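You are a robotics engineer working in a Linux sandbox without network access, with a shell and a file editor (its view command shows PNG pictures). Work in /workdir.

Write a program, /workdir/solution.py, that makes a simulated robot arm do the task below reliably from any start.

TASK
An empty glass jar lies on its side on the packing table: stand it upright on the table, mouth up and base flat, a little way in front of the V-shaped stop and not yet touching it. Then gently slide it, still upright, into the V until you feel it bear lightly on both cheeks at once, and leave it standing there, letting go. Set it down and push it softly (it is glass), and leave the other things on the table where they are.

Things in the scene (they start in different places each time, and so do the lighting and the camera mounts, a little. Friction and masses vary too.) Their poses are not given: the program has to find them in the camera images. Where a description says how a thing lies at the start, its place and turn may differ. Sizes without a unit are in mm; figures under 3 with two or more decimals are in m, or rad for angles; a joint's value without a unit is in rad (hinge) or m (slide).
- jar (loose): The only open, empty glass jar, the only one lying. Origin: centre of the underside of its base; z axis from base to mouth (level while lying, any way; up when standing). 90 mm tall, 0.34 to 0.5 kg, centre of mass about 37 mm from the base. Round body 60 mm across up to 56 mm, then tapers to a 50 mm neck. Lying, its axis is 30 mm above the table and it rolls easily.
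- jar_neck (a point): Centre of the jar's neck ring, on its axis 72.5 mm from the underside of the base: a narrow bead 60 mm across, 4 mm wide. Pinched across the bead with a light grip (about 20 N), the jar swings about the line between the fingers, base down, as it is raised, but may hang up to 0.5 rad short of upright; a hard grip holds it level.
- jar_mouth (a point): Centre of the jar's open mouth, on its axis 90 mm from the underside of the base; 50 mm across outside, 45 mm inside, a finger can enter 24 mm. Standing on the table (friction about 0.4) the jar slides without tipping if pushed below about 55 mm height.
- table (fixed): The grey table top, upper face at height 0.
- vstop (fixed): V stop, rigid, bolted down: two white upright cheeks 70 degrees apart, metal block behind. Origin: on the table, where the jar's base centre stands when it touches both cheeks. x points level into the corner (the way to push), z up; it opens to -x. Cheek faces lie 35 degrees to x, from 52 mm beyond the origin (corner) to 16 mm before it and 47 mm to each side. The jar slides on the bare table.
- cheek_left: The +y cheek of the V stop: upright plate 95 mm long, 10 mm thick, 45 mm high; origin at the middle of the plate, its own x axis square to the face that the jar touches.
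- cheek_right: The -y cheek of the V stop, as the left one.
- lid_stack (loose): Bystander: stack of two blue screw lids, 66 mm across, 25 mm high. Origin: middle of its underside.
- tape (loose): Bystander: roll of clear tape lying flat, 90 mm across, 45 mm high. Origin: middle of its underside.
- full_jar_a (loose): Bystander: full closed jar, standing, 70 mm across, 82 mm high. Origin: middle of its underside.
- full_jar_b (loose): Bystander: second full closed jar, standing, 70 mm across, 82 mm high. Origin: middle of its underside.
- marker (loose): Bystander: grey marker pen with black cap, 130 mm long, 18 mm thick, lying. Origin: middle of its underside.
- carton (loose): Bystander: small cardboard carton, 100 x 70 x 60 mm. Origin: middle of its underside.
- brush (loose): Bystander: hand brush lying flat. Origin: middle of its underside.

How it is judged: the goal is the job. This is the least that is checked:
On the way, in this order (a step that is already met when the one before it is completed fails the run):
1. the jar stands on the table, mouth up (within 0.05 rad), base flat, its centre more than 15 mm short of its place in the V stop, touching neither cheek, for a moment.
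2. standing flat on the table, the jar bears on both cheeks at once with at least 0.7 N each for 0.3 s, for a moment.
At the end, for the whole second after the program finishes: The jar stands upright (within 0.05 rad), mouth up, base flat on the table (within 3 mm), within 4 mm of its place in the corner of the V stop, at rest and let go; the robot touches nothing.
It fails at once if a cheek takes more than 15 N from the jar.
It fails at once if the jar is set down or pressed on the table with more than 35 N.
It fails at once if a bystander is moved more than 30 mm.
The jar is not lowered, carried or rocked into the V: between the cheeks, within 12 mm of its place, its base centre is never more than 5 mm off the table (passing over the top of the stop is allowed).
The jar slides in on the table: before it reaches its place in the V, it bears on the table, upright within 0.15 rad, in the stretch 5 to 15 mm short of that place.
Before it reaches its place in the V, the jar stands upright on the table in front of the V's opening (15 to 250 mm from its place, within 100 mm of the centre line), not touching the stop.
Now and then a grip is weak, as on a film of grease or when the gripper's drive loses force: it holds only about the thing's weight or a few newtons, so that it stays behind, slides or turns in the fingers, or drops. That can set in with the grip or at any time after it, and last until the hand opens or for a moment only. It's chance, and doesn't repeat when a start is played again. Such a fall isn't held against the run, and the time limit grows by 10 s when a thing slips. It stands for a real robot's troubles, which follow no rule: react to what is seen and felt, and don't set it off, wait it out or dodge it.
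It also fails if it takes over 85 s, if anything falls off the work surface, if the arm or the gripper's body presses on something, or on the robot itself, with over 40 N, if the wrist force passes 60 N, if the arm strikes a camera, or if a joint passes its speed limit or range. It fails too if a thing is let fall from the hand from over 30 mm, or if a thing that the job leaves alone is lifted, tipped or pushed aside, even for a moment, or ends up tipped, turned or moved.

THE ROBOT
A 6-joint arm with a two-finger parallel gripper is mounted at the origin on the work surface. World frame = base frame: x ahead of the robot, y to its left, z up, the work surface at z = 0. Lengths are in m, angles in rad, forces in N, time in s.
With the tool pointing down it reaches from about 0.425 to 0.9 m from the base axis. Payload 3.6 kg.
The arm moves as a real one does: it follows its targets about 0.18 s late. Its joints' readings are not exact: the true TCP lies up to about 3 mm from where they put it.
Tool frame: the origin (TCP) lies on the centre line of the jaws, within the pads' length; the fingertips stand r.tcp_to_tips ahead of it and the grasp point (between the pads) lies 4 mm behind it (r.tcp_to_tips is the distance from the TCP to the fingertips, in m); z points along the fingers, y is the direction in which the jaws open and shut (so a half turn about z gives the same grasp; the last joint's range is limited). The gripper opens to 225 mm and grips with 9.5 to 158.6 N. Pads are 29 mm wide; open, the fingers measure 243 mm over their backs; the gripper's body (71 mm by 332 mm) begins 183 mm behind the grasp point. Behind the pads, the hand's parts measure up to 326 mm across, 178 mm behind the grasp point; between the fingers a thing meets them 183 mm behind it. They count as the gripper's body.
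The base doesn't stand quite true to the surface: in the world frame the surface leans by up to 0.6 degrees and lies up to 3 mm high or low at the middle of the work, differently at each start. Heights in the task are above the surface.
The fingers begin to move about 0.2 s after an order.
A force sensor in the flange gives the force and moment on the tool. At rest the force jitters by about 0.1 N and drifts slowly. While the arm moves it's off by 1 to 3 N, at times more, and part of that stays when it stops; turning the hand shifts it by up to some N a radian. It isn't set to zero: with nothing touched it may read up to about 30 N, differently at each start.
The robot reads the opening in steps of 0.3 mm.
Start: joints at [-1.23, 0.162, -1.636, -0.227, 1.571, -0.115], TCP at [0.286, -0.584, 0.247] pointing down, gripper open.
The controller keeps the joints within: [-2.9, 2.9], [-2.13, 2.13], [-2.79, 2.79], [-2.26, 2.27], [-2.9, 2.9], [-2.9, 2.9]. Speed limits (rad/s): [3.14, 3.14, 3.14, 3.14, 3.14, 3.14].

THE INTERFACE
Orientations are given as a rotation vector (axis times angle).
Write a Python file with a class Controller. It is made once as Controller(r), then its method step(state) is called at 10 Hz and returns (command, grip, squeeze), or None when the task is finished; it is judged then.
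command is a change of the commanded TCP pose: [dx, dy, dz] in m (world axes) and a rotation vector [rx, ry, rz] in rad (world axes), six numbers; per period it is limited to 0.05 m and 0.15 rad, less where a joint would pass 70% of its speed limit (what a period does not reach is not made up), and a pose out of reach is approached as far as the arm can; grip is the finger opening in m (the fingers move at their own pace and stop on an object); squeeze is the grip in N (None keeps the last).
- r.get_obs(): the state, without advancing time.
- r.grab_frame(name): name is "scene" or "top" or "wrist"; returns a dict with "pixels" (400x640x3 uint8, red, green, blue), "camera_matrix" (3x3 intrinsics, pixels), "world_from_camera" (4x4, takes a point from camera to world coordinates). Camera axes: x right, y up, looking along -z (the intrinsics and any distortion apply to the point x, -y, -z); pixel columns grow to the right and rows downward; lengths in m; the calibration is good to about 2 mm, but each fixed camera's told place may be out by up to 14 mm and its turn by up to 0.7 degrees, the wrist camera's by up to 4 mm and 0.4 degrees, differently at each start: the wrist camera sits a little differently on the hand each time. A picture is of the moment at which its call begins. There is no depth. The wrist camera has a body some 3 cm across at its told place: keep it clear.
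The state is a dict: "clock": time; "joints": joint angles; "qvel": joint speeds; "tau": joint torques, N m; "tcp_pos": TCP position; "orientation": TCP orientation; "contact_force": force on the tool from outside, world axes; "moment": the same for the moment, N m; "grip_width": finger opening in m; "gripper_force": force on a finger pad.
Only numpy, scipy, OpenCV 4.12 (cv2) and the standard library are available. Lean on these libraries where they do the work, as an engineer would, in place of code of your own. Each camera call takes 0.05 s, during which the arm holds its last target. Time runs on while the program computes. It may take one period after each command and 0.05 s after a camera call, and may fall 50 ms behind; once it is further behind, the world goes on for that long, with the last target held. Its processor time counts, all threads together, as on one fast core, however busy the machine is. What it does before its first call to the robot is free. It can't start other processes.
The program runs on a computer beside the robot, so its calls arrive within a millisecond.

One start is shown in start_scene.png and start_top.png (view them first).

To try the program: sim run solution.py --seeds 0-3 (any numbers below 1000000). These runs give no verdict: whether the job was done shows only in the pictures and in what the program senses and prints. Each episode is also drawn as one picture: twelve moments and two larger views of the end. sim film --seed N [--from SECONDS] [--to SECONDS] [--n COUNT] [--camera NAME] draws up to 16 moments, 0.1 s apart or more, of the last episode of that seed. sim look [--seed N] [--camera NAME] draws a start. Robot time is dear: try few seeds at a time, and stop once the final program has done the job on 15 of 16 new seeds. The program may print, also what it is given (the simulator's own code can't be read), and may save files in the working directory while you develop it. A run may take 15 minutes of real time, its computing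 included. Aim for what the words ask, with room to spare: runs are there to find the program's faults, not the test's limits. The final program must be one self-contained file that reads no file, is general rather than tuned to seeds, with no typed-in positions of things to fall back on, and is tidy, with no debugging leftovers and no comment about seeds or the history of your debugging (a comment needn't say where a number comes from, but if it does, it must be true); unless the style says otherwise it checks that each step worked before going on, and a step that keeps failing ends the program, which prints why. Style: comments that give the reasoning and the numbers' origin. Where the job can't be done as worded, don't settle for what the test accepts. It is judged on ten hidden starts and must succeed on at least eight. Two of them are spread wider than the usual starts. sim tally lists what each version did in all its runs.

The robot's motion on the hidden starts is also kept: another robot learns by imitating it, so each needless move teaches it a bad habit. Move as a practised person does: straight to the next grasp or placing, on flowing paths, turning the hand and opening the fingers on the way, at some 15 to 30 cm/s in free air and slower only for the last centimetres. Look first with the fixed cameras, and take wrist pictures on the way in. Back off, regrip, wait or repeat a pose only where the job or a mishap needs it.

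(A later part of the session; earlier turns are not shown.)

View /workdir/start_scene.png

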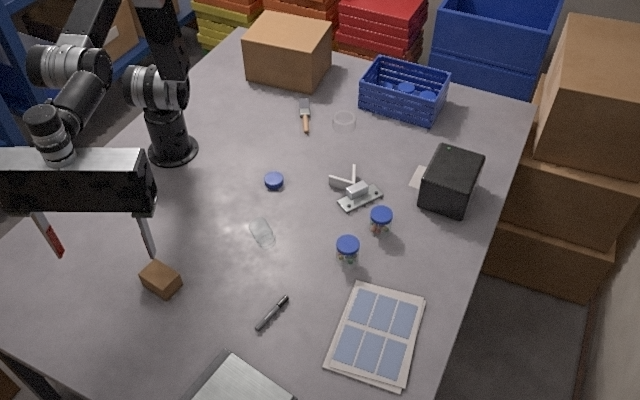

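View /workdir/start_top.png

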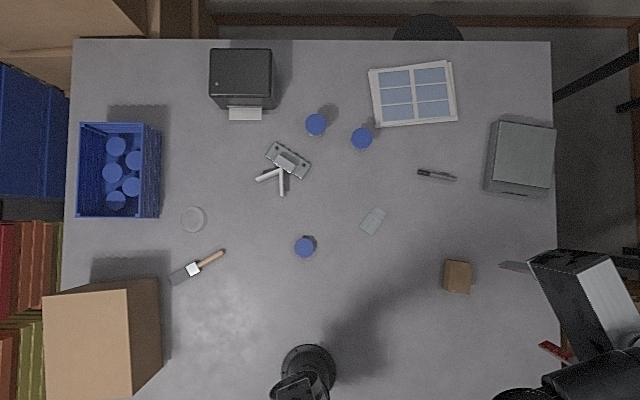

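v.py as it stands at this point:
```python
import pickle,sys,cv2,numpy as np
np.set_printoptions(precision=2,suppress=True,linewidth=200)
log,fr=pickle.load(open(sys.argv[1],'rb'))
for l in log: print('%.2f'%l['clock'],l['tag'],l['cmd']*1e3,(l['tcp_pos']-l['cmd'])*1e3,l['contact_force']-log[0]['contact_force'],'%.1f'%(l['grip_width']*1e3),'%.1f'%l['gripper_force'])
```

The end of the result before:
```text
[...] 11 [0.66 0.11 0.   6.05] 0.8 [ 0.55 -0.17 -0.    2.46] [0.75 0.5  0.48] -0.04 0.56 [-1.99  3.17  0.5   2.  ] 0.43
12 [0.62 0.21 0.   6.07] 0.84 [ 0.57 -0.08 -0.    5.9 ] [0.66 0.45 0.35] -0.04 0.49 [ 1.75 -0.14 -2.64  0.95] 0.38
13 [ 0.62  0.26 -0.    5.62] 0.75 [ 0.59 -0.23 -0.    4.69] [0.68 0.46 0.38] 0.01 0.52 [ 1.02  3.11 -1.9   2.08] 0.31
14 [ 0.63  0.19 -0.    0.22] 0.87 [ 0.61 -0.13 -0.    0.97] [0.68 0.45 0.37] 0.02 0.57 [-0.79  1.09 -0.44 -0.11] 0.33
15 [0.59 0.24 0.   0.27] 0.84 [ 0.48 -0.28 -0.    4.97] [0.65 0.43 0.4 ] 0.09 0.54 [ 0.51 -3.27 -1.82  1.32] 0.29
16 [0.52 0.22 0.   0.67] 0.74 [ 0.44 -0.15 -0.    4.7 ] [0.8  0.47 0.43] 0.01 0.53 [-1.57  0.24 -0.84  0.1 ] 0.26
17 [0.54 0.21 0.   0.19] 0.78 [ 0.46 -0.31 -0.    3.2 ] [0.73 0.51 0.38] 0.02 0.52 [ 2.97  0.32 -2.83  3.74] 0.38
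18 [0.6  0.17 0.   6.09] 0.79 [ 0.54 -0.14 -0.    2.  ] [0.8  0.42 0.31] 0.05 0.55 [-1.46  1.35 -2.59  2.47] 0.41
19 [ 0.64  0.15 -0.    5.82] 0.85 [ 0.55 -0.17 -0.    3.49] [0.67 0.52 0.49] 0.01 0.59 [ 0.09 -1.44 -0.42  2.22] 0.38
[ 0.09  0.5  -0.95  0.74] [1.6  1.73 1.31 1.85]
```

```bash
cd /workdir; python3 -c "
import pickle,numpy as np
from scipy.optimize import least_squares
np.set_printoptions(precision=3,suppress=True,linewidth=200)
L=sum((pickle.load(open('data/e_%03d.pkl'%n,'rb'))[0] for n in (0,1)),[])
for l in L[::14]: print(l['tcp_pos'],np.hypot(*l['tcp_pos'][:2]).round(3),l['joints'])
Q=np.array([l['joints'] for l in L]);P=np.array([l['tcp_pos'] for l in L])
r=P[:,0]*np.cos(Q[:,0])+P[:,1]*np.sin(Q[:,0]);print('lat',np.mean(-P[:,0]*np.sin(Q[:,0])+P[:,1]*np.cos(Q[:,0])))
a=Q[:,1];b=a-Q[:,2];c=b+Q[:,3]
print(np.std(c),c.mean())
def fk(x,a,b): return x[0]+x[1]*np.sin(a)+x[2]*np.sin(b+x[4]),x[3]+x[1]*np.cos(a)+x[2]*np.cos(b+x[4])
s=least_squares(lambda x:np.r_[fk(x,a,b)[0]-r,fk(x,a,b)[1]-P[:,2]],[.1,.4,.4,0,0]);print(s.x,np.std(s.fun))
for z in(.03,.08,.2):
  for R in(.3,.35,.4,.425,.9):
    q=least_squares(lambda q:np.array(fk(s.x,*q))-[np.sqrt(R*R-.075**2),z],[.2,2]).x;print(z,R,q[0],q[0]-q[1],c.mean()-q[1])
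"
```

```text
[ 0.286 -0.583  0.246] 0.65 [-1.23   0.162 -1.636 -0.226  1.571 -0.115]
[ 0.398 -0.392  0.183] 0.558 [-0.912  0.001 -2.008 -0.439  1.571 -0.048]
[ 0.472 -0.262  0.105] 0.54 [-0.646  0.073 -2.201 -0.704  1.571  0.052]
[ 0.484 -0.13   0.089] 0.501 [-0.413  0.019 -2.327 -0.776  1.571  0.526]
[0.508 0.287 0.118] 0.583 [ 0.385  0.146 -2.069 -0.643  1.571  2.084]
[0.507 0.289 0.067] 0.583 [ 0.389  0.238 -2.148 -0.816  1.571  2.091]
[0.49  0.291 0.018] 0.57 [ 0.404  0.324 -2.243 -0.996  1.571  2.106]
[0.49  0.291 0.014] 0.57 [ 0.404  0.334 -2.247 -1.01   1.571  2.106]
[0.49  0.291 0.011] 0.57 [ 0.404  0.343 -2.251 -1.023  1.571  2.106]
[ 0.287 -0.578  0.244] 0.645 [-1.226  0.155 -1.65  -0.231  1.571 -0.101]
[ 0.398 -0.257  0.162] 0.474 [-0.731 -0.182 -2.236 -0.483  1.571  0.884]
[ 0.427 -0.172  0.083] 0.461 [-0.547 -0.065 -2.431 -0.796  1.571  1.199]
[0.424 0.01  0.095] 0.424 [-0.154 -0.193 -2.475 -0.706  1.571  1.453]
[0.427 0.229 0.102] 0.484 [ 0.337 -0.05  -2.342 -0.722  1.571  1.777]
[0.415 0.227 0.044] 0.473 [ 0.342  0.074 -2.468 -0.97   1.571  1.782]
[0.406 0.226 0.017] 0.464 [ 0.346  0.146 -2.529 -1.104  1.571  1.786]
[0.406 0.226 0.013] 0.464 [ 0.346  0.162 -2.535 -1.125  1.571  1.786]
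[0.406 0.226 0.009] 0.464 [ 0.346  0.177 -2.54  -1.146  1.571  1.786]
[0.402 0.224 0.009] 0.461 [ 0.346  0.17  -2.542 -1.135  1.571  1.786]
lat 0.07478932383597413
0.0018414669336038467 1.5709170497320877
[ 0.241  0.429  0.345 -0.1   -0.   ] 0.0005844427734172516
0.03 0.3 -0.414687308402832 -2.854486635009385 -0.8688822768744655
0.03 0.35 -0.19442290406419843 -2.773159305333693 -1.007819351537407
0.03 0.4 -0.04459460068671304 -2.666443446128429 -1.0509317957096285
0.03 0.425 0.0161915996097822 -2.607824131061723 -1.0530986809394178
0.03 0.9 0.9094883018159732 -1.060671975740931 -0.3992432278248166
0.08 0.3 -0.6247588065566978 -2.706442834561472 -0.5107669782726865
0.08 0.35 -0.40254698106740366 -2.6479748304414197 -0.6745107996419282
0.08 0.4 -0.227283773104473 -2.562479981422972 -0.7642791585864115
0.08 0.425 -0.15286156909529022 -2.512593462365931 -0.7888148435385534
0.08 0.9 0.8634397440798995 -0.9996462712348901 -0.292168965582702
0.2 0.3 -0.7570951521532467 -2.3636503182046575 -0.03563811631932312
0.2 0.35 -0.5901939488191209 -2.32700474200799 -0.1658937434567811
0.2 0.4 -0.43451690534445453 -2.268528469914986 -0.2630945148384436
0.2 0.425 -0.361331651527671 -2.232097022947992 -0.2998483216882333
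0.2 0.9 0.8127333897427036 -0.7448525002360755 0.013331159753308564
```

```bash
cd /workdir; cat > tail0.py <<'E'

PERIOD=0.1
PINCH=12.
def chase(gap, velocity, speed, accel, dt):
    d=np.linalg.norm(gap)
    top=min(speed, np.sqrt(2*accel*d+(accel*dt/2)**2)-accel*dt/2, d/dt)
    want=gap*(top/d) if d>1e-9 else gap*0
    change=want-velocity;c=np.linalg.norm(change);lim=1.5*accel*dt
    return velocity+change*min(1,lim/max(c,1e-9))
class Controller:
    def __init__(self,r):
        self.r=r;self.grip=.225;self.squeeze=PINCH;self.dt=PERIOD;self.velocity=np.zeros(4);self.mount=np.eye(4);self.job=self.run();self.tag=''
    def step(self,state):
        self.state=state;self.dt=PERIOD
        move=next(self.job,None)
        if move is None: return None
        self.cmd=self.cmd+move
        return np.r_[move[:3],0,0,move[3]],self.grip,self.squeeze
    def hand(self,st=None):
        st=st or self.state
        return matrix(Rotation.from_rotvec(st['orientation']).as_matrix(),st['tcp_pos'])
    def grab(self,name):
        self.dt+=.05
        return self.r.grab_frame(name)
    def wrist(self):
        st=self.r.get_obs();f=self.grab('wrist');h=self.hand(st)
        t=dict(f,world_from_camera=self.mount@np.linalg.inv(h)@f['world_from_camera'])
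        m=np.zeros(f['pixels'].shape[:2],np.uint8);m[284:]=1
        for s in (1,-1):
            box=np.array([[x,s*(st['grip_width']/2+y),z] for x in(-.0145,.0145) for y,z in((0,.008),(.009,.008),(0,-.17),(.02,-.17))])
            cv2.fillConvexPoly(m,cv2.convexHull(project(t,box).round().astype(np.int32)),1)
        return dict(f,world_from_camera=h@t['world_from_camera'],hidden=np.float32(cv2.dilate(m,np.ones((5,5),np.uint8)))),t
    def towards(self,goal,speed=.28,rise=.2,turn=1.2):
        gap=goal-self.cmd;v=self.velocity
        for k,s,a in ((np.s_[:2],speed,.5),(np.s_[2:3],rise,.4),(np.s_[3:],turn,2.5)):
            v[k]=chase(gap[k],v[k],s,a,self.dt)
        return v*self.dt
    def goto(self,goal,**k):
        while np.abs(goal-self.cmd).max()>1e-4: yield self.towards(goal,**k)
        self.velocity[:]=0
    def hold(self,n):
        self.velocity[:]=0
        for _ in range(n): yield np.zeros(4)
    def run(self):
        h=self.hand();self.cmd=np.r_[h[:3,3],np.arctan2(h[1,0],h[0,0])]
        f=self.grab('top');_,t=self.wrist()
        p,s=fit_outline(t,red_edges(t['pixels']),pad_outline(self.state['grip_width'],.008),np.zeros(4),[.004,.004,.004,.007],8)
        self.mount=np.linalg.inv(matrix(rot_z(p[3]),p[:3]))
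        V,_=find_stop(f);view=plan_view(f,.03)
        jar=find_lying_jar(f,view,IN_REACH&(np.linalg.norm(GRID-place(V,[.06,0,0])[:2],axis=2)>.1))[0][0];j0=jar.copy()
        yaw=self.cmd[3]+wrap(2*(jar[3]-self.cmd[3]))/2;fixes=0;self.grip=.09;self.dt=.1;self.tag='app'
        while True:
            if np.linalg.norm(self.state['tcp_pos'][:2]-jar[:2])<.1 and fixes<3:
                w=crop(self.wrist()[0],jar[:3]+[0,0,.03],100)
                if w:
                    e=glass_edges(w['pixels']);a,b=fit_either_way(w,e,jar,FREE,30 if not fixes else 4)
                    print('jar',a,b[1])
                    if a[1]>.5:
                        eye=w['world_from_camera'][:3,3];c=a[0][:3]+[0,0,.03];c=eye+(c-eye)*(eye[2]-.03)/(eye[2]-c[2])
                        jar=np.r_[c[:2],0,a[0][3]];fixes+=1
            goal=np.r_[place(jar,[.033,0,.028]),yaw+wrap(2*(jar[3]-yaw))/2]
            d=np.linalg.norm(goal[:2]-self.cmd[:2]);g=goal.copy()
            g[2]+=max(min(d*6,.08)+.3*d,.08*(fixes<2))
            if np.abs(goal-self.cmd).max()<1e-4: break
            yield self.towards(g)
        V[:2]+=jar[:2]-j0[:2]
        self.tag='close';self.grip=.04
        while self.state['gripper_force']<.7*PINCH: yield from self.hold(1)
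        self.wrist();self.tag='lift';z0=self.cmd[2]
        yield from self.goto(self.cmd+[0,0,.065,0],rise=.08)
        for _ in range(3):
            yield from self.hold(3);self.wrist();self.grab('scene')
        self.tag='carry'
        yaw=self.cmd[3]+wrap(2*(V[3]+np.pi/2-self.cmd[3]))/2
        yield from self.goto(np.r_[place(V,[-.065,0,z0+.1]),yaw])
        yield from self.hold(2)
        for i in range(2):
            w,_=self.wrist();a=fit_outline(w,white_edges(w['pixels']),cheek_tops,V,FREE,24);print('V',a);V=a[0]
        self.grab('scene')
        yaw+=wrap(2*(V[3]+np.pi/2-yaw))/2
        yield from self.goto(np.r_[place(V,[-.06,0,0])[:2],z0+.055,yaw])
        yield from self.hold(3);f0=self.state['contact_force'][2];self.tag='down';self.wrist()
        while self.state['contact_force'][2]-f0<2 and self.cmd[2]>z0+.03: yield np.array([0,0,-.001,0])
        self.tag='open';self.grip=.068
        yield from self.hold(7);self.wrist()
        yield from self.goto(np.r_[self.cmd[:2],V[2]+.055+.008,yaw])
        yield from self.hold(3);self.wrist();self.tag='push';e=heading(V[3]);self.squeeze=9.5
        left=lambda:(V[:3]-self.cmd[:3])@e+.004
        while left()>.005: yield np.r_[e*min(.003,left()-.0049),0]
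        yield from self.hold(2);f0=self.state['contact_force'].copy();self.tag='creep';self.wrist()
        while (f0-self.state['contact_force'])@e<5 and left()>-.006: yield np.r_[e*.0002,0]
        print('left',left(),e)
        yield from self.hold(6);self.wrist();self.tag='off'
        yield from self.goto(self.cmd-np.r_[e*.004,0])
        yield from self.goto(self.cmd+[0,0,.06,0]);yield from self.hold(3);self.wrist()
E
cat > dev.py <<'E'

import pickle as _pk, glob as _gl
np.set_printoptions(precision=4,suppress=True,linewidth=200)
_Base=Controller
class _R:
    def __init__(s,r,c): s.r=r;s.c=c;s.tcp_to_tips=r.tcp_to_tips
    def get_obs(s): return s.r.get_obs()
    def grab_frame(s,n):
        o=s.r.get_obs();f=s.r.grab_frame(n);s.c._fr.append(dict(f,obs=o,cam=n,tag=s.c._where()));return f
class Controller(_Base):
    def __init__(s,r):
        s._log=[];s._fr=[];super().__init__(_R(r,s))
    def _where(s):
        if getattr(s,'tag',''): return s.tag
        g=s.job;n=[]
        while g is not None and hasattr(g,'gi_code'): n.append(g.gi_code.co_name);g=g.gi_yieldfrom
        return '/'.join(n[1:])
    def step(s,st):
        try: out=super().step(st)
        except Exception:
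            import traceback;traceback.print_exc();out=None
        s._log.append(dict(st,cmd=s.cmd[:3].copy(),tag=s._where(),grip=s.grip))
        if out is None:
            import zlib
            n=len(_gl.glob('data/r_*.pkl'))
            name='data/r_%03d.pkl'%n
            _pk.dump((s._log,s._fr,{k:v for k,v in vars(s).items() if isinstance(v,(np.ndarray,float))}),open(name,'wb'));print(name)
        return out
E
cat > v.py <<'E'
import pickle,sys,cv2,numpy as np
np.set_printoptions(precision=1,suppress=True,linewidth=200)
log,fr,vs=pickle.load(open('data/r_%03d.pkl'%int(sys.argv[1]),'rb'))
t0=float(sys.argv[2]) if len(sys.argv)>2 else 0;t1=float(sys.argv[3]) if len(sys.argv)>3 else 999
for l in log:
  if t0<=l['clock']<=t1: print('%.2f'%l['clock'],l['tag'],l['cmd']*1e3,(l['tcp_pos']-l['cmd'])*1e3,l['contact_force']-log[0]['contact_force'],'%.1f'%(l['grip_width']*1e3),'%.2f'%l['gripper_force'])
E
cat head.py tail0.py dev.py > try.py; sim run try.py --seeds 0-0; python3 v.py 0 3
```

```text
seed 0: ran (23.15 s, 0.1 s of it while the program computed)
  peaks (forces smoothed over 0.04 s; joint_speed as a share of its limit): {'wrist_N': 10.82, 'joint_speed': 0.54}
  printed:
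    jar (array([ 0.4563, -0.2633, -0.0089,  5.6505]), 0.5701499057721705) 0.40026663499461773
    jar (array([ 0.4597, -0.2609, -0.0038,  5.6299]), 0.5604178696153786) 0.43564907145562354
    jar (array([ 0.4595, -0.2609, -0.0082,  5.6268]), 0.6871649898229724) 0.45610052666551504
    V (array([ 0.5593,  0.2768, -0.0013, -0.0683]), 0.7648935317993164)
    V (array([ 0.5594,  0.2769, -0.0016, -0.0684]), 0.7653394341468811)
    left -0.006099999999998171 [ 0.9977 -0.0683  0.    ]
    data/r_000.pkl
seed 0 drawn, picture: /workdir/pics/film_25_0.png
1 run
3.05 lift [ 487.6 -282.7   40. ] [  0.3  -0.5 -11.1] [-2.9 -0.4  1.4] 59.3 12.00
3.20 lift [ 487.6 -282.7   48. ] [  0.3  -0.5 -19.2] [-3.5 -0.5  0.8] 59.3 12.00
3.30 lift [ 487.6 -282.7   56. ] [ -2.9   2.  -25.9] [-4.3  0.1 -4.2] 59.3 12.00
3.40 lift [ 487.6 -282.7   64. ] [ -3.4   2.4 -26.3] [-4.8 -0.2  0.7] 58.4 11.78
3.50 lift [ 487.6 -282.7   72. ] [ -1.    0.5 -23.3] [-3.4  0.3  9.8] 51.2 12.89
3.60 lift [ 487.6 -282.7   80. ] [ -0.3   0.  -22.2] [-4.2 -0.1 -0.9] 41.6 0.00
3.70 lift [ 487.6 -282.7   88. ] [ -1.    0.6 -22.8] [-4.  -0.3 -0.4] 40.2 0.00
3.80 lift [ 487.6 -282.7   92.6] [ -0.6   0.2 -18.8] [-3.3 -0.6  0.4] 39.9 0.00
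3.90 lift [ 487.6 -282.7   93. ] [ -0.2  -0.1 -10.7] [-3.4 -0.6 -0.5] 39.9 0.00
4.00 lift [ 487.6 -282.7   93. ] [ 0.1 -0.3 -4.3] [-4.4  0.4  0.8] 39.9 0.00
4.10 lift [ 487.6 -282.7   93. ] [ 0.1 -0.4 -1.1] [-3.6 -0.3  0.4] 39.9 0.00
4.20 lift [ 487.6 -282.7   93. ] [ 0.  -0.2 -0.2] [-3.6 -0.   0.2] 39.9 0.00
4.30 lift [ 487.6 -282.7   93. ] [-0.  -0.2  0.2] [-3.4 -0.1 -0.1] 39.9 0.00
4.50 lift [ 487.6 -282.7   93. ] [-0.  -0.2  0.3] [-3.5 -0.  -0.3] 39.9 0.00
4.60 lift [ 487.6 -282.7   93. ] [ 0.  -0.2  0.4] [-3.4  0.  -0.4] 39.9 0.00
4.70 lift [ 487.6 -282.7   93. ] [-0.  -0.3  0.4] [-3.7  0.1 -0.3] 39.9 0.00
4.90 lift [ 487.6 -282.7   93. ] [ 0.1 -0.3  0.5] [-3.3  0.1 -0.3] 39.9 0.00
5.00 lift [ 487.6 -282.7   93. ] [ 0.2 -0.   0.5] [-3.7 -0.1 -0.3] 39.9 0.00
5.10 carry [ 488.3 -252.7  117. ] [ -0.4 -30.  -23.5] [-3.8 -0.1 -0.4] 39.9 0.00
5.30 carry [ 488.9 -230.2  124.6] [ -1.2 -50.1 -29.7] [-2.8 -6.  -4.5] 39.9 0.00
5.40 carry [ 489.5 -202.2  128. ] [ -1.2 -63.4 -22.1] [-4.4 -0.6 -1.9] 39.9 0.00
5.50 carry [ 490.2 -174.2  128. ] [  1.1 -71.7  -8.6] [-4.7 -2.1  0.3] 39.9 0.00
5.60 carry [ 490.8 -146.2  128. ] [  4.4 -76.7   1.7] [-1.1 -0.8  3.5] 39.9 0.00
5.70 carry [ 491.5 -118.2  128. ] [  4.6 -77.5   4.7] [-0.3 -1.2  2.1] 39.9 0.00
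5.80 carry [492.1 -90.2 128. ] [  4.7 -77.5   5.6] [ 1.7 -1.1  1.1] 39.9 0.00
5.90 carry [492.8 -62.2 128. ] [  4.7 -77.3   5.8] [ 1.5 -3.3  2. ] 39.9 0.00
6.00 carry [493.4 -34.2 128. ] [  4.8 -77.    5.9] [ 4.  -0.   1.7] 39.9 0.00
6.10 carry [494.1  -6.2 128. ] [  4.8 -76.8   5.9] [ 3.5 -0.6  1.3] 39.9 0.00
6.20 carry [494.7  21.8 128. ] [  4.9 -76.5   5.8] [ 2.7 -2.   1. ] 39.9 0.00
6.30 carry [495.4  49.8 128. ] [  4.9 -76.3   5.8] [ 1.8 -3.9  0.5] 39.9 0.00
6.40 carry [496.   77.8 128. ] [  4.7 -76.    5.8] [ 3.7 -2.  -0.8] 39.9 0.00
6.50 carry [496.7 105.7 128. ] [  3.2 -75.6   5.8] [ 2.1 -2.6 -0.6] 39.9 0.00
6.60 carry [497.3 133.7 128. ] [  0.4 -75.3   4.5] [ 2.2 -3.  -1. ] 39.9 0.00
6.70 carry [498.  161.7 128. ] [ -0.3 -75.3   4.2] [ 6.1 -2.5  1.6] 39.9 0.00
6.80 carry [498.6 189.7 128. ] [ -0.7 -75.4   4.1] [ 3.2 -2.9 -0.3] 39.9 0.00
6.90 carry [499.3 217.7 128. ] [ -1.  -75.4   4. ] [ 2.8 -2.3  2.6] 39.9 0.00
7.00 carry [499.8 241.  128. ] [ -1.  -70.8   4.1] [ 3.7 -2.   0.8] 39.9 0.00
7.10 carry [500.3 259.4 128. ] [ -0.6 -61.6   4.4] [ 4.3 -0.9  1.4] 39.9 0.00
7.20 carry [500.6 272.7 128. ] [  0.  -49.4   4.8] [ 3.  -0.9  0.6] 39.9 0.00
7.30 carry [500.8 281.1 128. ] [  0.8 -36.2   5.3] [ 3.5 -0.8 -0.2] 39.9 0.00
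7.40 carry [500.8 283.8 128. ] [  0.9 -22.3   5.1] [ 3.4 -0.1  2. ] 39.9 0.00
7.50 carry [500.8 283.8 128. ] [  0.6 -10.7   3.6] [ 3.6 -0.2  0.6] 39.9 0.00
7.60 carry [500.8 283.8 128. ] [ 0.4 -4.2  2.3] [ 3.8 -0.6 -0.3] 39.9 0.00
7.70 carry [499.5 281.   91.4] [ 1.6  1.3 38. ] [ 3.8 -1.3 -0.1] 39.9 0.00
7.95 carry [499.5 281.   82.8] [ 1.8  2.6 44.1] [ 2.9 -1.6  5.2] 39.9 0.00
8.05 carry [499.5 281.   80.2] [ 3.9  3.4 32.4] [ 4.1 -0.7 -0.5] 39.9 0.00
8.15 carry [499.5 281.   83. ] [ 2.1  2.7 13.2] [ 2.3 -2.6 -2.4] 39.9 0.00
8.25 carry [499.5 281.   83. ] [1.5 2.4 5. ] [ 4.  -2.3 -1.2] 39.9 0.00
8.35 carry [499.5 281.   83. ] [0.9 2.2 2.5] [ 3.2 -2.3  0.8] 39.9 0.00
8.45 carry [499.5 281.   83. ] [0.4 1.8 1.8] [ 3.3 -1.6  0.9] 39.9 0.00
8.55 down [499.5 281.   82. ] [0.2 1.1 2.3] [ 3.7 -1.7  0.4] 39.9 0.00
8.70 down [499.5 281.   81. ] [0.2 0.3 2.9] [ 3.8 -1.7  0.5] 39.9 0.00
8.80 down [499.5 281.   80. ] [0.2 0.1 3.2] [ 4.  -1.6  0.5] 39.9 0.00
8.90 down [499.5 281.   79. ] [ 0.1 -0.1  3.2] [ 3.6 -1.7  0.3] 39.9 0.00
9.00 down [499.5 281.   78. ] [ 0.1 -0.2  3.2] [ 3.5 -2.   0.8] 39.9 0.00
9.10 down [499.5 281.   77. ] [ 0.1 -0.2  3.2] [ 3.3 -1.8  0.5] 39.9 0.00
9.20 down [499.5 281.   76. ] [ 0.1 -0.2  3.1] [ 3.7 -2.   0.5] 39.9 0.00
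9.30 down [499.5 281.   75. ] [ 0.1 -0.3  3.1] [ 3.6 -1.9  0.6] 39.9 0.00
9.40 down [499.5 281.   74. ] [ 0.1 -0.2  3.1] [ 3.5 -1.8  0.8] 39.9 0.00
9.50 down [499.5 281.   73. ] [ 0.1 -0.2  3.2] [ 3.5 -1.7  0.4] 39.9 0.00
9.60 down [499.5 281.   72. ] [ 0.1 -0.2  3.2] [ 4.  -2.   1.1] 39.9 0.00
9.70 down [499.5 281.   71. ] [ 0.1 -0.2  3.1] [ 3.7 -1.9  0.6] 39.9 0.00
9.80 down [499.5 281.   70. ] [ 0.1 -0.3  3.1] [ 3.6 -1.8  0.6] 39.9 0.00
9.90 down [499.5 281.   69. ] [ 0.1 -0.3  3.1] [ 3.3 -1.6  0.6] 39.9 0.00
10.00 down [499.5 281.   68. ] [ 0.1 -0.3  3.1] [ 3.6 -1.7  0.6] 39.9 0.00
10.10 down [499.5 281.   67. ] [ 0.1 -0.3  3.2] [ 3.8 -1.8  0.8] 39.9 0.00
10.20 down [499.5 281.   66. ] [ 0.1 -0.3  3.1] [ 3.6 -1.6  0.5] 39.9 0.00
10.30 down [499.5 281.   65. ] [ 0.1 -0.2  3.2] [ 3.8 -2.   0.8] 39.9 0.00
10.40 down [499.5 281.   64. ] [ 0.1 -0.2  3.2] [ 3.5 -1.5  0.7] 39.9 0.00
10.50 down [499.5 281.   63. ] [ 0.1 -0.2  3.1] [ 3.8 -1.6  0.9] 39.9 0.00
10.60 down [499.5 281.   62. ] [ 0.1 -0.3  3.2] [ 4.  -1.7  0.9] 39.9 0.00
10.70 down [499.5 281.   61. ] [ 0.1 -0.3  3.1] [ 4.2 -1.8  1. ] 39.9 0.00
10.80 down [499.5 281.   60. ] [ 0.1 -0.2  3.2] [ 3.3 -2.   0.7] 39.9 0.00
10.90 down [499.5 281.   59. ] [ 0.1 -0.3  3.1] [ 3.9 -1.7  0.8] 39.9 0.00
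11.00 down [499.5 281.   58. ] [ 0.1 -0.2  3.1] [ 3.9 -1.7  0.2] 39.9 0.00
11.10 open [499.5 281.   58. ] [ 0.1 -0.2  2.2] [ 3.6 -2.2  0.3] 39.9 0.00
11.20 open [499.5 281.   58. ] [ 0.1 -0.3  1.2] [ 3.4 -1.5  0.1] 39.9 0.00
11.30 open [499.5 281.   58. ] [ 0.  -0.3  0.7] [ 3.4 -1.9  0.4] 39.9 0.00
11.40 open [499.5 281.   58. ] [ 0.1 -0.3  0.6] [ 3.5 -1.4  0.1] 48.5 0.00
11.50 open [499.5 281.   58. ] [ 0.1 -0.2  0.5] [ 3.5 -1.2 -0.3] 61.2 0.00
11.60 open [499.5 281.   58. ] [ 0.1 -0.2  0.5] [ 3.3 -1.8  0.3] 67.3 0.00
11.70 open [499.5 281.   58. ] [ 0.1 -0.2  0.5] [ 3.4 -1.8  0.2] 67.9 0.00
11.80 open [499.5 281.   61.4] [ 0.1 -0.3 -2.9] [ 3.6 -1.7  0.5] 67.9 0.00
11.95 open [499.5 281.   61.4] [ 0.1 -0.3 -2.9] [ 3.5 -1.8  0.2] 67.9 0.00
12.05 open [499.5 281.   61.4] [ 0.1 -0.3 -2.9] [ 3.3 -1.7  0.3] 67.9 0.00
12.15 open [499.5 281.   61.4] [-1.4 -0.9 -3.9] [ 4.9 -1.5 -0.8] 67.9 0.00
12.25 push [502.5 280.8  61.4] [-5.3 -1.  -3.7] [ 3.8 -1.2  0.2] 67.9 0.00
12.40 push [505.5 280.6  61.4] [-8.3 -0.8 -2.6] [ 2.4 -1.8 -0.4] 67.9 0.00
12.50 push [508.5 280.3  61.4] [-8.7 -0.2 -0.7] [ 3.3 -0.9 -0.3] 67.9 0.00
12.60 push [511.5 280.1  61.4] [-7.7  0.4  2.1] [ 3.7 -0.9  0.5] 67.9 0.00
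12.70 push [514.5 279.9  61.4] [-6.9  0.7  3.5] [ 3.3 -2.2  0.8] 67.9 0.00
12.80 push [517.5 279.7  61.4] [-7.2  0.6  2.8] [ 3.1 -1.3  0.3] 67.9 0.00
12.90 push [520.5 279.5  61.4] [-7.5  0.5  1.9] [ 3.2 -1.7  0. ] 67.9 0.00
13.00 push [523.5 279.3  61.4] [-7.7  0.4  1.3] [ 3.5 -2.2  0.3] 67.9 0.00
13.10 push [526.4 279.1  61.4] [-7.8  0.3  0.9] [ 3.6 -1.1 -0.1] 67.9 0.00
13.20 push [529.4 278.9  61.4] [-7.8  0.3  0.7] [ 3.2 -1.6  0.7] 67.9 0.00
13.30 push [532.4 278.7  61.4] [-7.8  0.3  0.6] [ 3.7 -2.  -0.4] 67.9 0.00
13.40 push [535.4 278.5  61.4] [-7.8  0.3  0.5] [ 3.3 -1.6  0.2] 67.9 0.00
13.50 push [538.4 278.3  61.4] [-7.8  0.3  0.5] [ 2.9 -1.4  0.1] 67.9 0.00
13.60 push [541.4 278.1  61.4] [-7.8  0.3  0.5] [ 3.2 -1.7 -0.3] 67.9 0.00
13.70 push [544.4 277.9  61.4] [-7.9  0.3  0.5] [ 3.3 -1.8  0.1] 67.9 0.00
13.80 push [547.4 277.7  61.4] [-7.9  0.3  0.5] [ 2.9 -2.3  0.7] 67.9 0.00
13.90 push [550.4 277.5  61.4] [-7.9  0.3  0.5] [ 2.7 -1.8  0.5] 67.9 0.00
14.00 push [553.4 277.3  61.4] [-7.9  0.3  0.5] [ 3.1 -1.2  0.9] 67.9 0.00
14.10 push [556.4 277.1  61.4] [-7.9  0.3  0.5] [ 2.9 -1.3  1. ] 67.9 0.00
14.20 push [558.5 276.9  61.4] [-7.   0.3  0.5] [ 3.3 -1.5  0.3] 67.9 0.00
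14.30 push [558.5 276.9  61.4] [-4.   0.1  0.5] [ 3.5 -1.4  0.3] 67.9 0.00
14.40 push [558.5 276.9  61.4] [-1.6 -0.1  0.5] [ 4.1 -2.3  0.1] 67.9 0.00
14.50 creep [558.7 276.9  61.4] [-0.7 -0.2  0.5] [ 3.6 -1.6  0.4] 67.9 0.00
14.65 creep [558.9 276.9  61.4] [-0.4 -0.2  0.5] [ 3.2 -1.9  0.1] 67.9 0.00
14.75 creep [559.1 276.9  61.4] [-0.4 -0.2  0.5] [ 3.1 -1.9  0.2] 67.9 0.00
14.85 creep [559.3 276.9  61.4] [-0.4 -0.2  0.5] [ 3.2 -1.9  0.1] 67.9 0.00
14.95 creep [559.5 276.9  61.4] [-0.5 -0.2  0.5] [ 3.2 -1.9 -0. ] 67.9 0.00
15.05 creep [559.7 276.8  61.4] [-0.4 -0.2  0.5] [ 3.3 -1.9  0.4] 67.9 0.00
15.15 creep [559.9 276.8  61.4] [-0.5 -0.2  0.5] [ 2.8 -1.7  0.1] 67.9 0.00
15.25 creep [560.1 276.8  61.4] [-0.4 -0.2  0.5] [ 3.2 -1.7  0.4] 67.9 0.00
15.35 creep [560.3 276.8  61.4] [-0.4 -0.2  0.5] [ 3.3 -2.1  0.3] 67.9 0.00
15.45 creep [560.5 276.8  61.4] [-0.4 -0.2  0.5] [ 3.4 -1.7  0.3] 67.9 0.00
15.55 creep [560.7 276.8  61.4] [-0.4 -0.2  0.5] [ 3.1 -2.2 -0. ] 67.9 0.00
15.65 creep [560.9 276.8  61.4] [-0.5 -0.2  0.5] [ 3.5 -2.2  0.1] 67.9 0.00
15.75 creep [561.1 276.7  61.4] [-0.4 -0.2  0.5] [ 3.6 -1.9  0. ] 67.9 0.00
15.85 creep [561.3 276.7  61.4] [-0.4 -0.2  0.5] [ 3.3 -1.7  0.2] 67.9 0.00
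15.95 creep [561.5 276.7  61.4] [-0.5 -0.2  0.5] [ 3.3 -1.5  0.1] 67.9 0.00
16.05 creep [561.7 276.7  61.4] [-0.4 -0.2  0.5] [ 3.2 -1.7  0.1] 67.9 0.00
16.15 creep [561.9 276.7  61.4] [-0.4 -0.2  0.5] [ 3.3 -1.7  0. ] 67.9 0.00
16.25 creep [562.1 276.7  61.4] [-0.4 -0.2  0.5] [ 3.3 -1.7  0.1] 67.9 0.00
16.35 creep [562.3 276.7  61.4] [-0.4 -0.2  0.5] [ 3.2 -1.7  0.3] 67.9 0.00
16.45 creep [562.5 276.7  61.4] [-0.4 -0.2  0.5] [ 3.1 -1.7  0.1] 67.9 0.00
16.55 creep [562.7 276.6  61.4] [-0.4 -0.2  0.5] [ 3.2 -1.4  0.2] 67.9 0.00
16.65 creep [562.9 276.6  61.4] [-0.4 -0.2  0.5] [ 3.2 -1.6  0.2] 67.9 0.00
16.75 creep [563.1 276.6  61.4] [-0.4 -0.2  0.5] [ 3.  -1.4  0.2] 67.9 0.00
16.85 creep [563.3 276.6  61.4] [-0.4 -0.2  0.5] [ 3.3 -1.5  0.2] 67.9 0.00
16.95 creep [563.5 276.6  61.4] [-0.4 -0.3  0.5] [ 3.3 -1.9  0. ] 67.9 0.00
17.05 creep [563.7 276.6  61.4] [-0.4 -0.4  0.5] [ 3.4 -1.9  0.3] 67.9 0.00
17.15 creep [563.9 276.6  61.4] [-0.4 -0.4  0.5] [ 3.  -1.8  0.3] 67.9 0.00
17.25 creep [564.1 276.5  61.4] [-0.3 -0.4  0.5] [ 3.  -1.6  0.3] 67.9 0.00
17.35 creep [564.3 276.5  61.4] [-0.3 -0.4  0.5] [ 3.3 -1.8 -0. ] 67.9 0.00
17.45 creep [564.5 276.5  61.4] [-0.4 -0.4  0.5] [ 3.2 -1.8  0.2] 67.9 0.00
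17.55 creep [564.7 276.5  61.4] [-0.3 -0.4  0.5] [ 3.3 -1.8 -0.2] 67.9 0.00
17.65 creep [564.9 276.5  61.4] [-0.3 -0.4  0.5] [ 3.1 -1.9 -0.3] 67.9 0.00
17.75 creep [565.1 276.5  61.4] [-0.4 -0.4  0.5] [ 3.  -1.8 -0.1] 67.9 0.00
17.85 creep [565.3 276.5  61.4] [-0.4 -0.4  0.5] [ 3.1 -1.5 -0.3] 67.9 0.00
17.95 creep [565.5 276.4  61.4] [-0.3 -0.4  0.5] [ 3.1 -1.5  0.1] 67.9 0.00
18.05 creep [565.7 276.4  61.4] [-0.3 -0.4  0.5] [ 3.2 -1.8  0.2] 67.9 0.00
18.15 creep [565.9 276.4  61.4] [-0.3 -0.4  0.5] [ 3.3 -1.7  0.1] 67.9 0.00
18.25 creep [566.1 276.4  61.4] [-0.3 -0.4  0.5] [ 3.  -1.9  0.1] 67.9 0.00
18.35 creep [566.3 276.4  61.4] [-0.3 -0.4  0.5] [ 3.3 -1.9  0.1] 67.9 0.00
18.45 creep [566.5 276.4  61.4] [-0.4 -0.4  0.5] [ 3.1 -1.9  0.1] 67.9 0.00
18.55 creep [566.7 276.4  61.4] [-0.4 -0.4  0.5] [ 3.3 -1.7  0.4] 67.9 0.00
18.65 creep [566.9 276.4  61.4] [-0.4 -0.4  0.5] [ 3.3 -1.6 -0.1] 67.9 0.00
18.75 creep [567.1 276.3  61.4] [-0.4 -0.4  0.5] [ 3.3 -1.8  0.2] 67.9 0.00
18.85 creep [567.3 276.3  61.4] [-0.3 -0.4  0.5] [ 3.3 -1.7  0.2] 67.9 0.00
18.95 creep [567.5 276.3  61.4] [-0.4 -0.4  0.5] [ 3.4 -1.7 -0. ] 67.9 0.00
19.05 creep [567.7 276.3  61.4] [-0.3 -0.4  0.5] [ 3.5 -2.   0.2] 67.9 0.00
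19.15 creep [567.9 276.3  61.4] [-0.4 -0.4  0.5] [ 3.5 -1.9  0.2] 67.9 0.00
19.25 creep [568.1 276.3  61.4] [-0.4 -0.4  0.5] [ 3.3 -1.6  0.2] 67.9 0.00
19.35 creep [568.2 276.3  61.4] [-0.4 -0.4  0.5] [ 3.3 -1.8 -0.1] 67.9 0.00
19.45 creep [568.4 276.2  61.4] [-0.3 -0.4  0.5] [ 3.1 -1.7  0.2] 67.9 0.00
19.55 creep [568.6 276.2  61.4] [-0.4 -0.4  0.5] [ 3.4 -1.8 -0.2] 67.9 0.00
19.65 creep [568.8 276.2  61.4] [-0.3 -0.5  0.5] [ 3.4 -1.5  0.3] 67.9 0.00
19.75 creep [569.  276.2  61.4] [-0.4 -0.4  0.4] [ 3.3 -1.7  0.2] 67.9 0.00
19.85 creep [569.2 276.2  61.4] [-0.4 -0.4  0.5] [ 3.2 -1.7  0.1] 67.9 0.00
19.95 creep [569.4 276.2  61.4] [-0.3 -0.4  0.5] [ 3.2 -1.8  0.4] 67.9 0.00
20.05 creep [569.4 276.2  61.4] [-0.2 -0.2  0.5] [ 3.2 -1.6  0.1] 67.9 0.00
20.15 creep [569.4 276.2  61.4] [-0.1 -0.2  0.5] [ 3.6 -1.8  0.5] 67.9 0.00
20.25 creep [569.4 276.2  61.4] [ 0.  -0.2  0.5] [ 3.4 -1.5  0.3] 67.9 0.00
20.35 creep [569.4 276.2  61.4] [ 0.  -0.2  0.5] [ 3.4 -1.5  0.3] 67.9 0.00
20.45 creep [569.4 276.2  61.4] [ 0.1 -0.2  0.5] [ 3.4 -1.6  0.4] 67.9 0.00
20.55 creep [569.4 276.2  61.4] [ 0.1 -0.2  0.5] [ 3.3 -1.6  0.2] 67.9 0.00
20.65 off [565.5 276.4  61.4] [ 4.1 -0.4  0.5] [ 3.4 -1.5  0.4] 67.9 0.00
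20.80 off [565.5 276.4  67.4] [ 4.1 -0.4 -5.5] [ 3.5 -1.6  0.3] 67.9 0.00
20.90 off [565.5 276.4  79.4] [  4.1  -0.5 -17.5] [ 3.5 -1.6  0.3] 67.9 0.00
21.00 off [565.5 276.4  95.8] [  2.1  -1.2 -32.3] [ 3.9 -1.8 -0.7] 67.9 0.00
21.10 off [565.5 276.4 108.2] [ -1.8  -2.5 -38.8] [ 3.4 -1.9 -2.7] 67.9 0.00
21.20 off [565.5 276.4 116.7] [ -1.7  -2.5 -34.2] [ 4.  -2.2  0.9] 67.9 0.00
21.30 off [565.5 276.4 121.1] [ -1.2  -2.3 -25.3] [ 3.2 -0.4  0.2] 67.9 0.00
21.40 off [565.5 276.4 121.4] [ -1.1  -2.2 -14.9] [ 3.8 -0.7  0.2] 67.9 0.00
21.50 off [565.5 276.4 121.4] [-0.5 -2.1 -7. ] [ 3.6 -1.6  0.6] 67.9 0.00
21.60 off [565.5 276.4 121.4] [-0.  -1.9 -2.8] [ 4.3 -2.2  0.7] 67.9 0.00
21.70 off [565.5 276.4 121.4] [-0.1 -1.3 -1.1] [ 3.4 -1.9 -0. ] 67.9 0.00
21.80 off [565.5 276.4 121.4] [-0.1 -0.9 -0.4] [ 3.8 -1.5  0. ] 67.9 0.00
```

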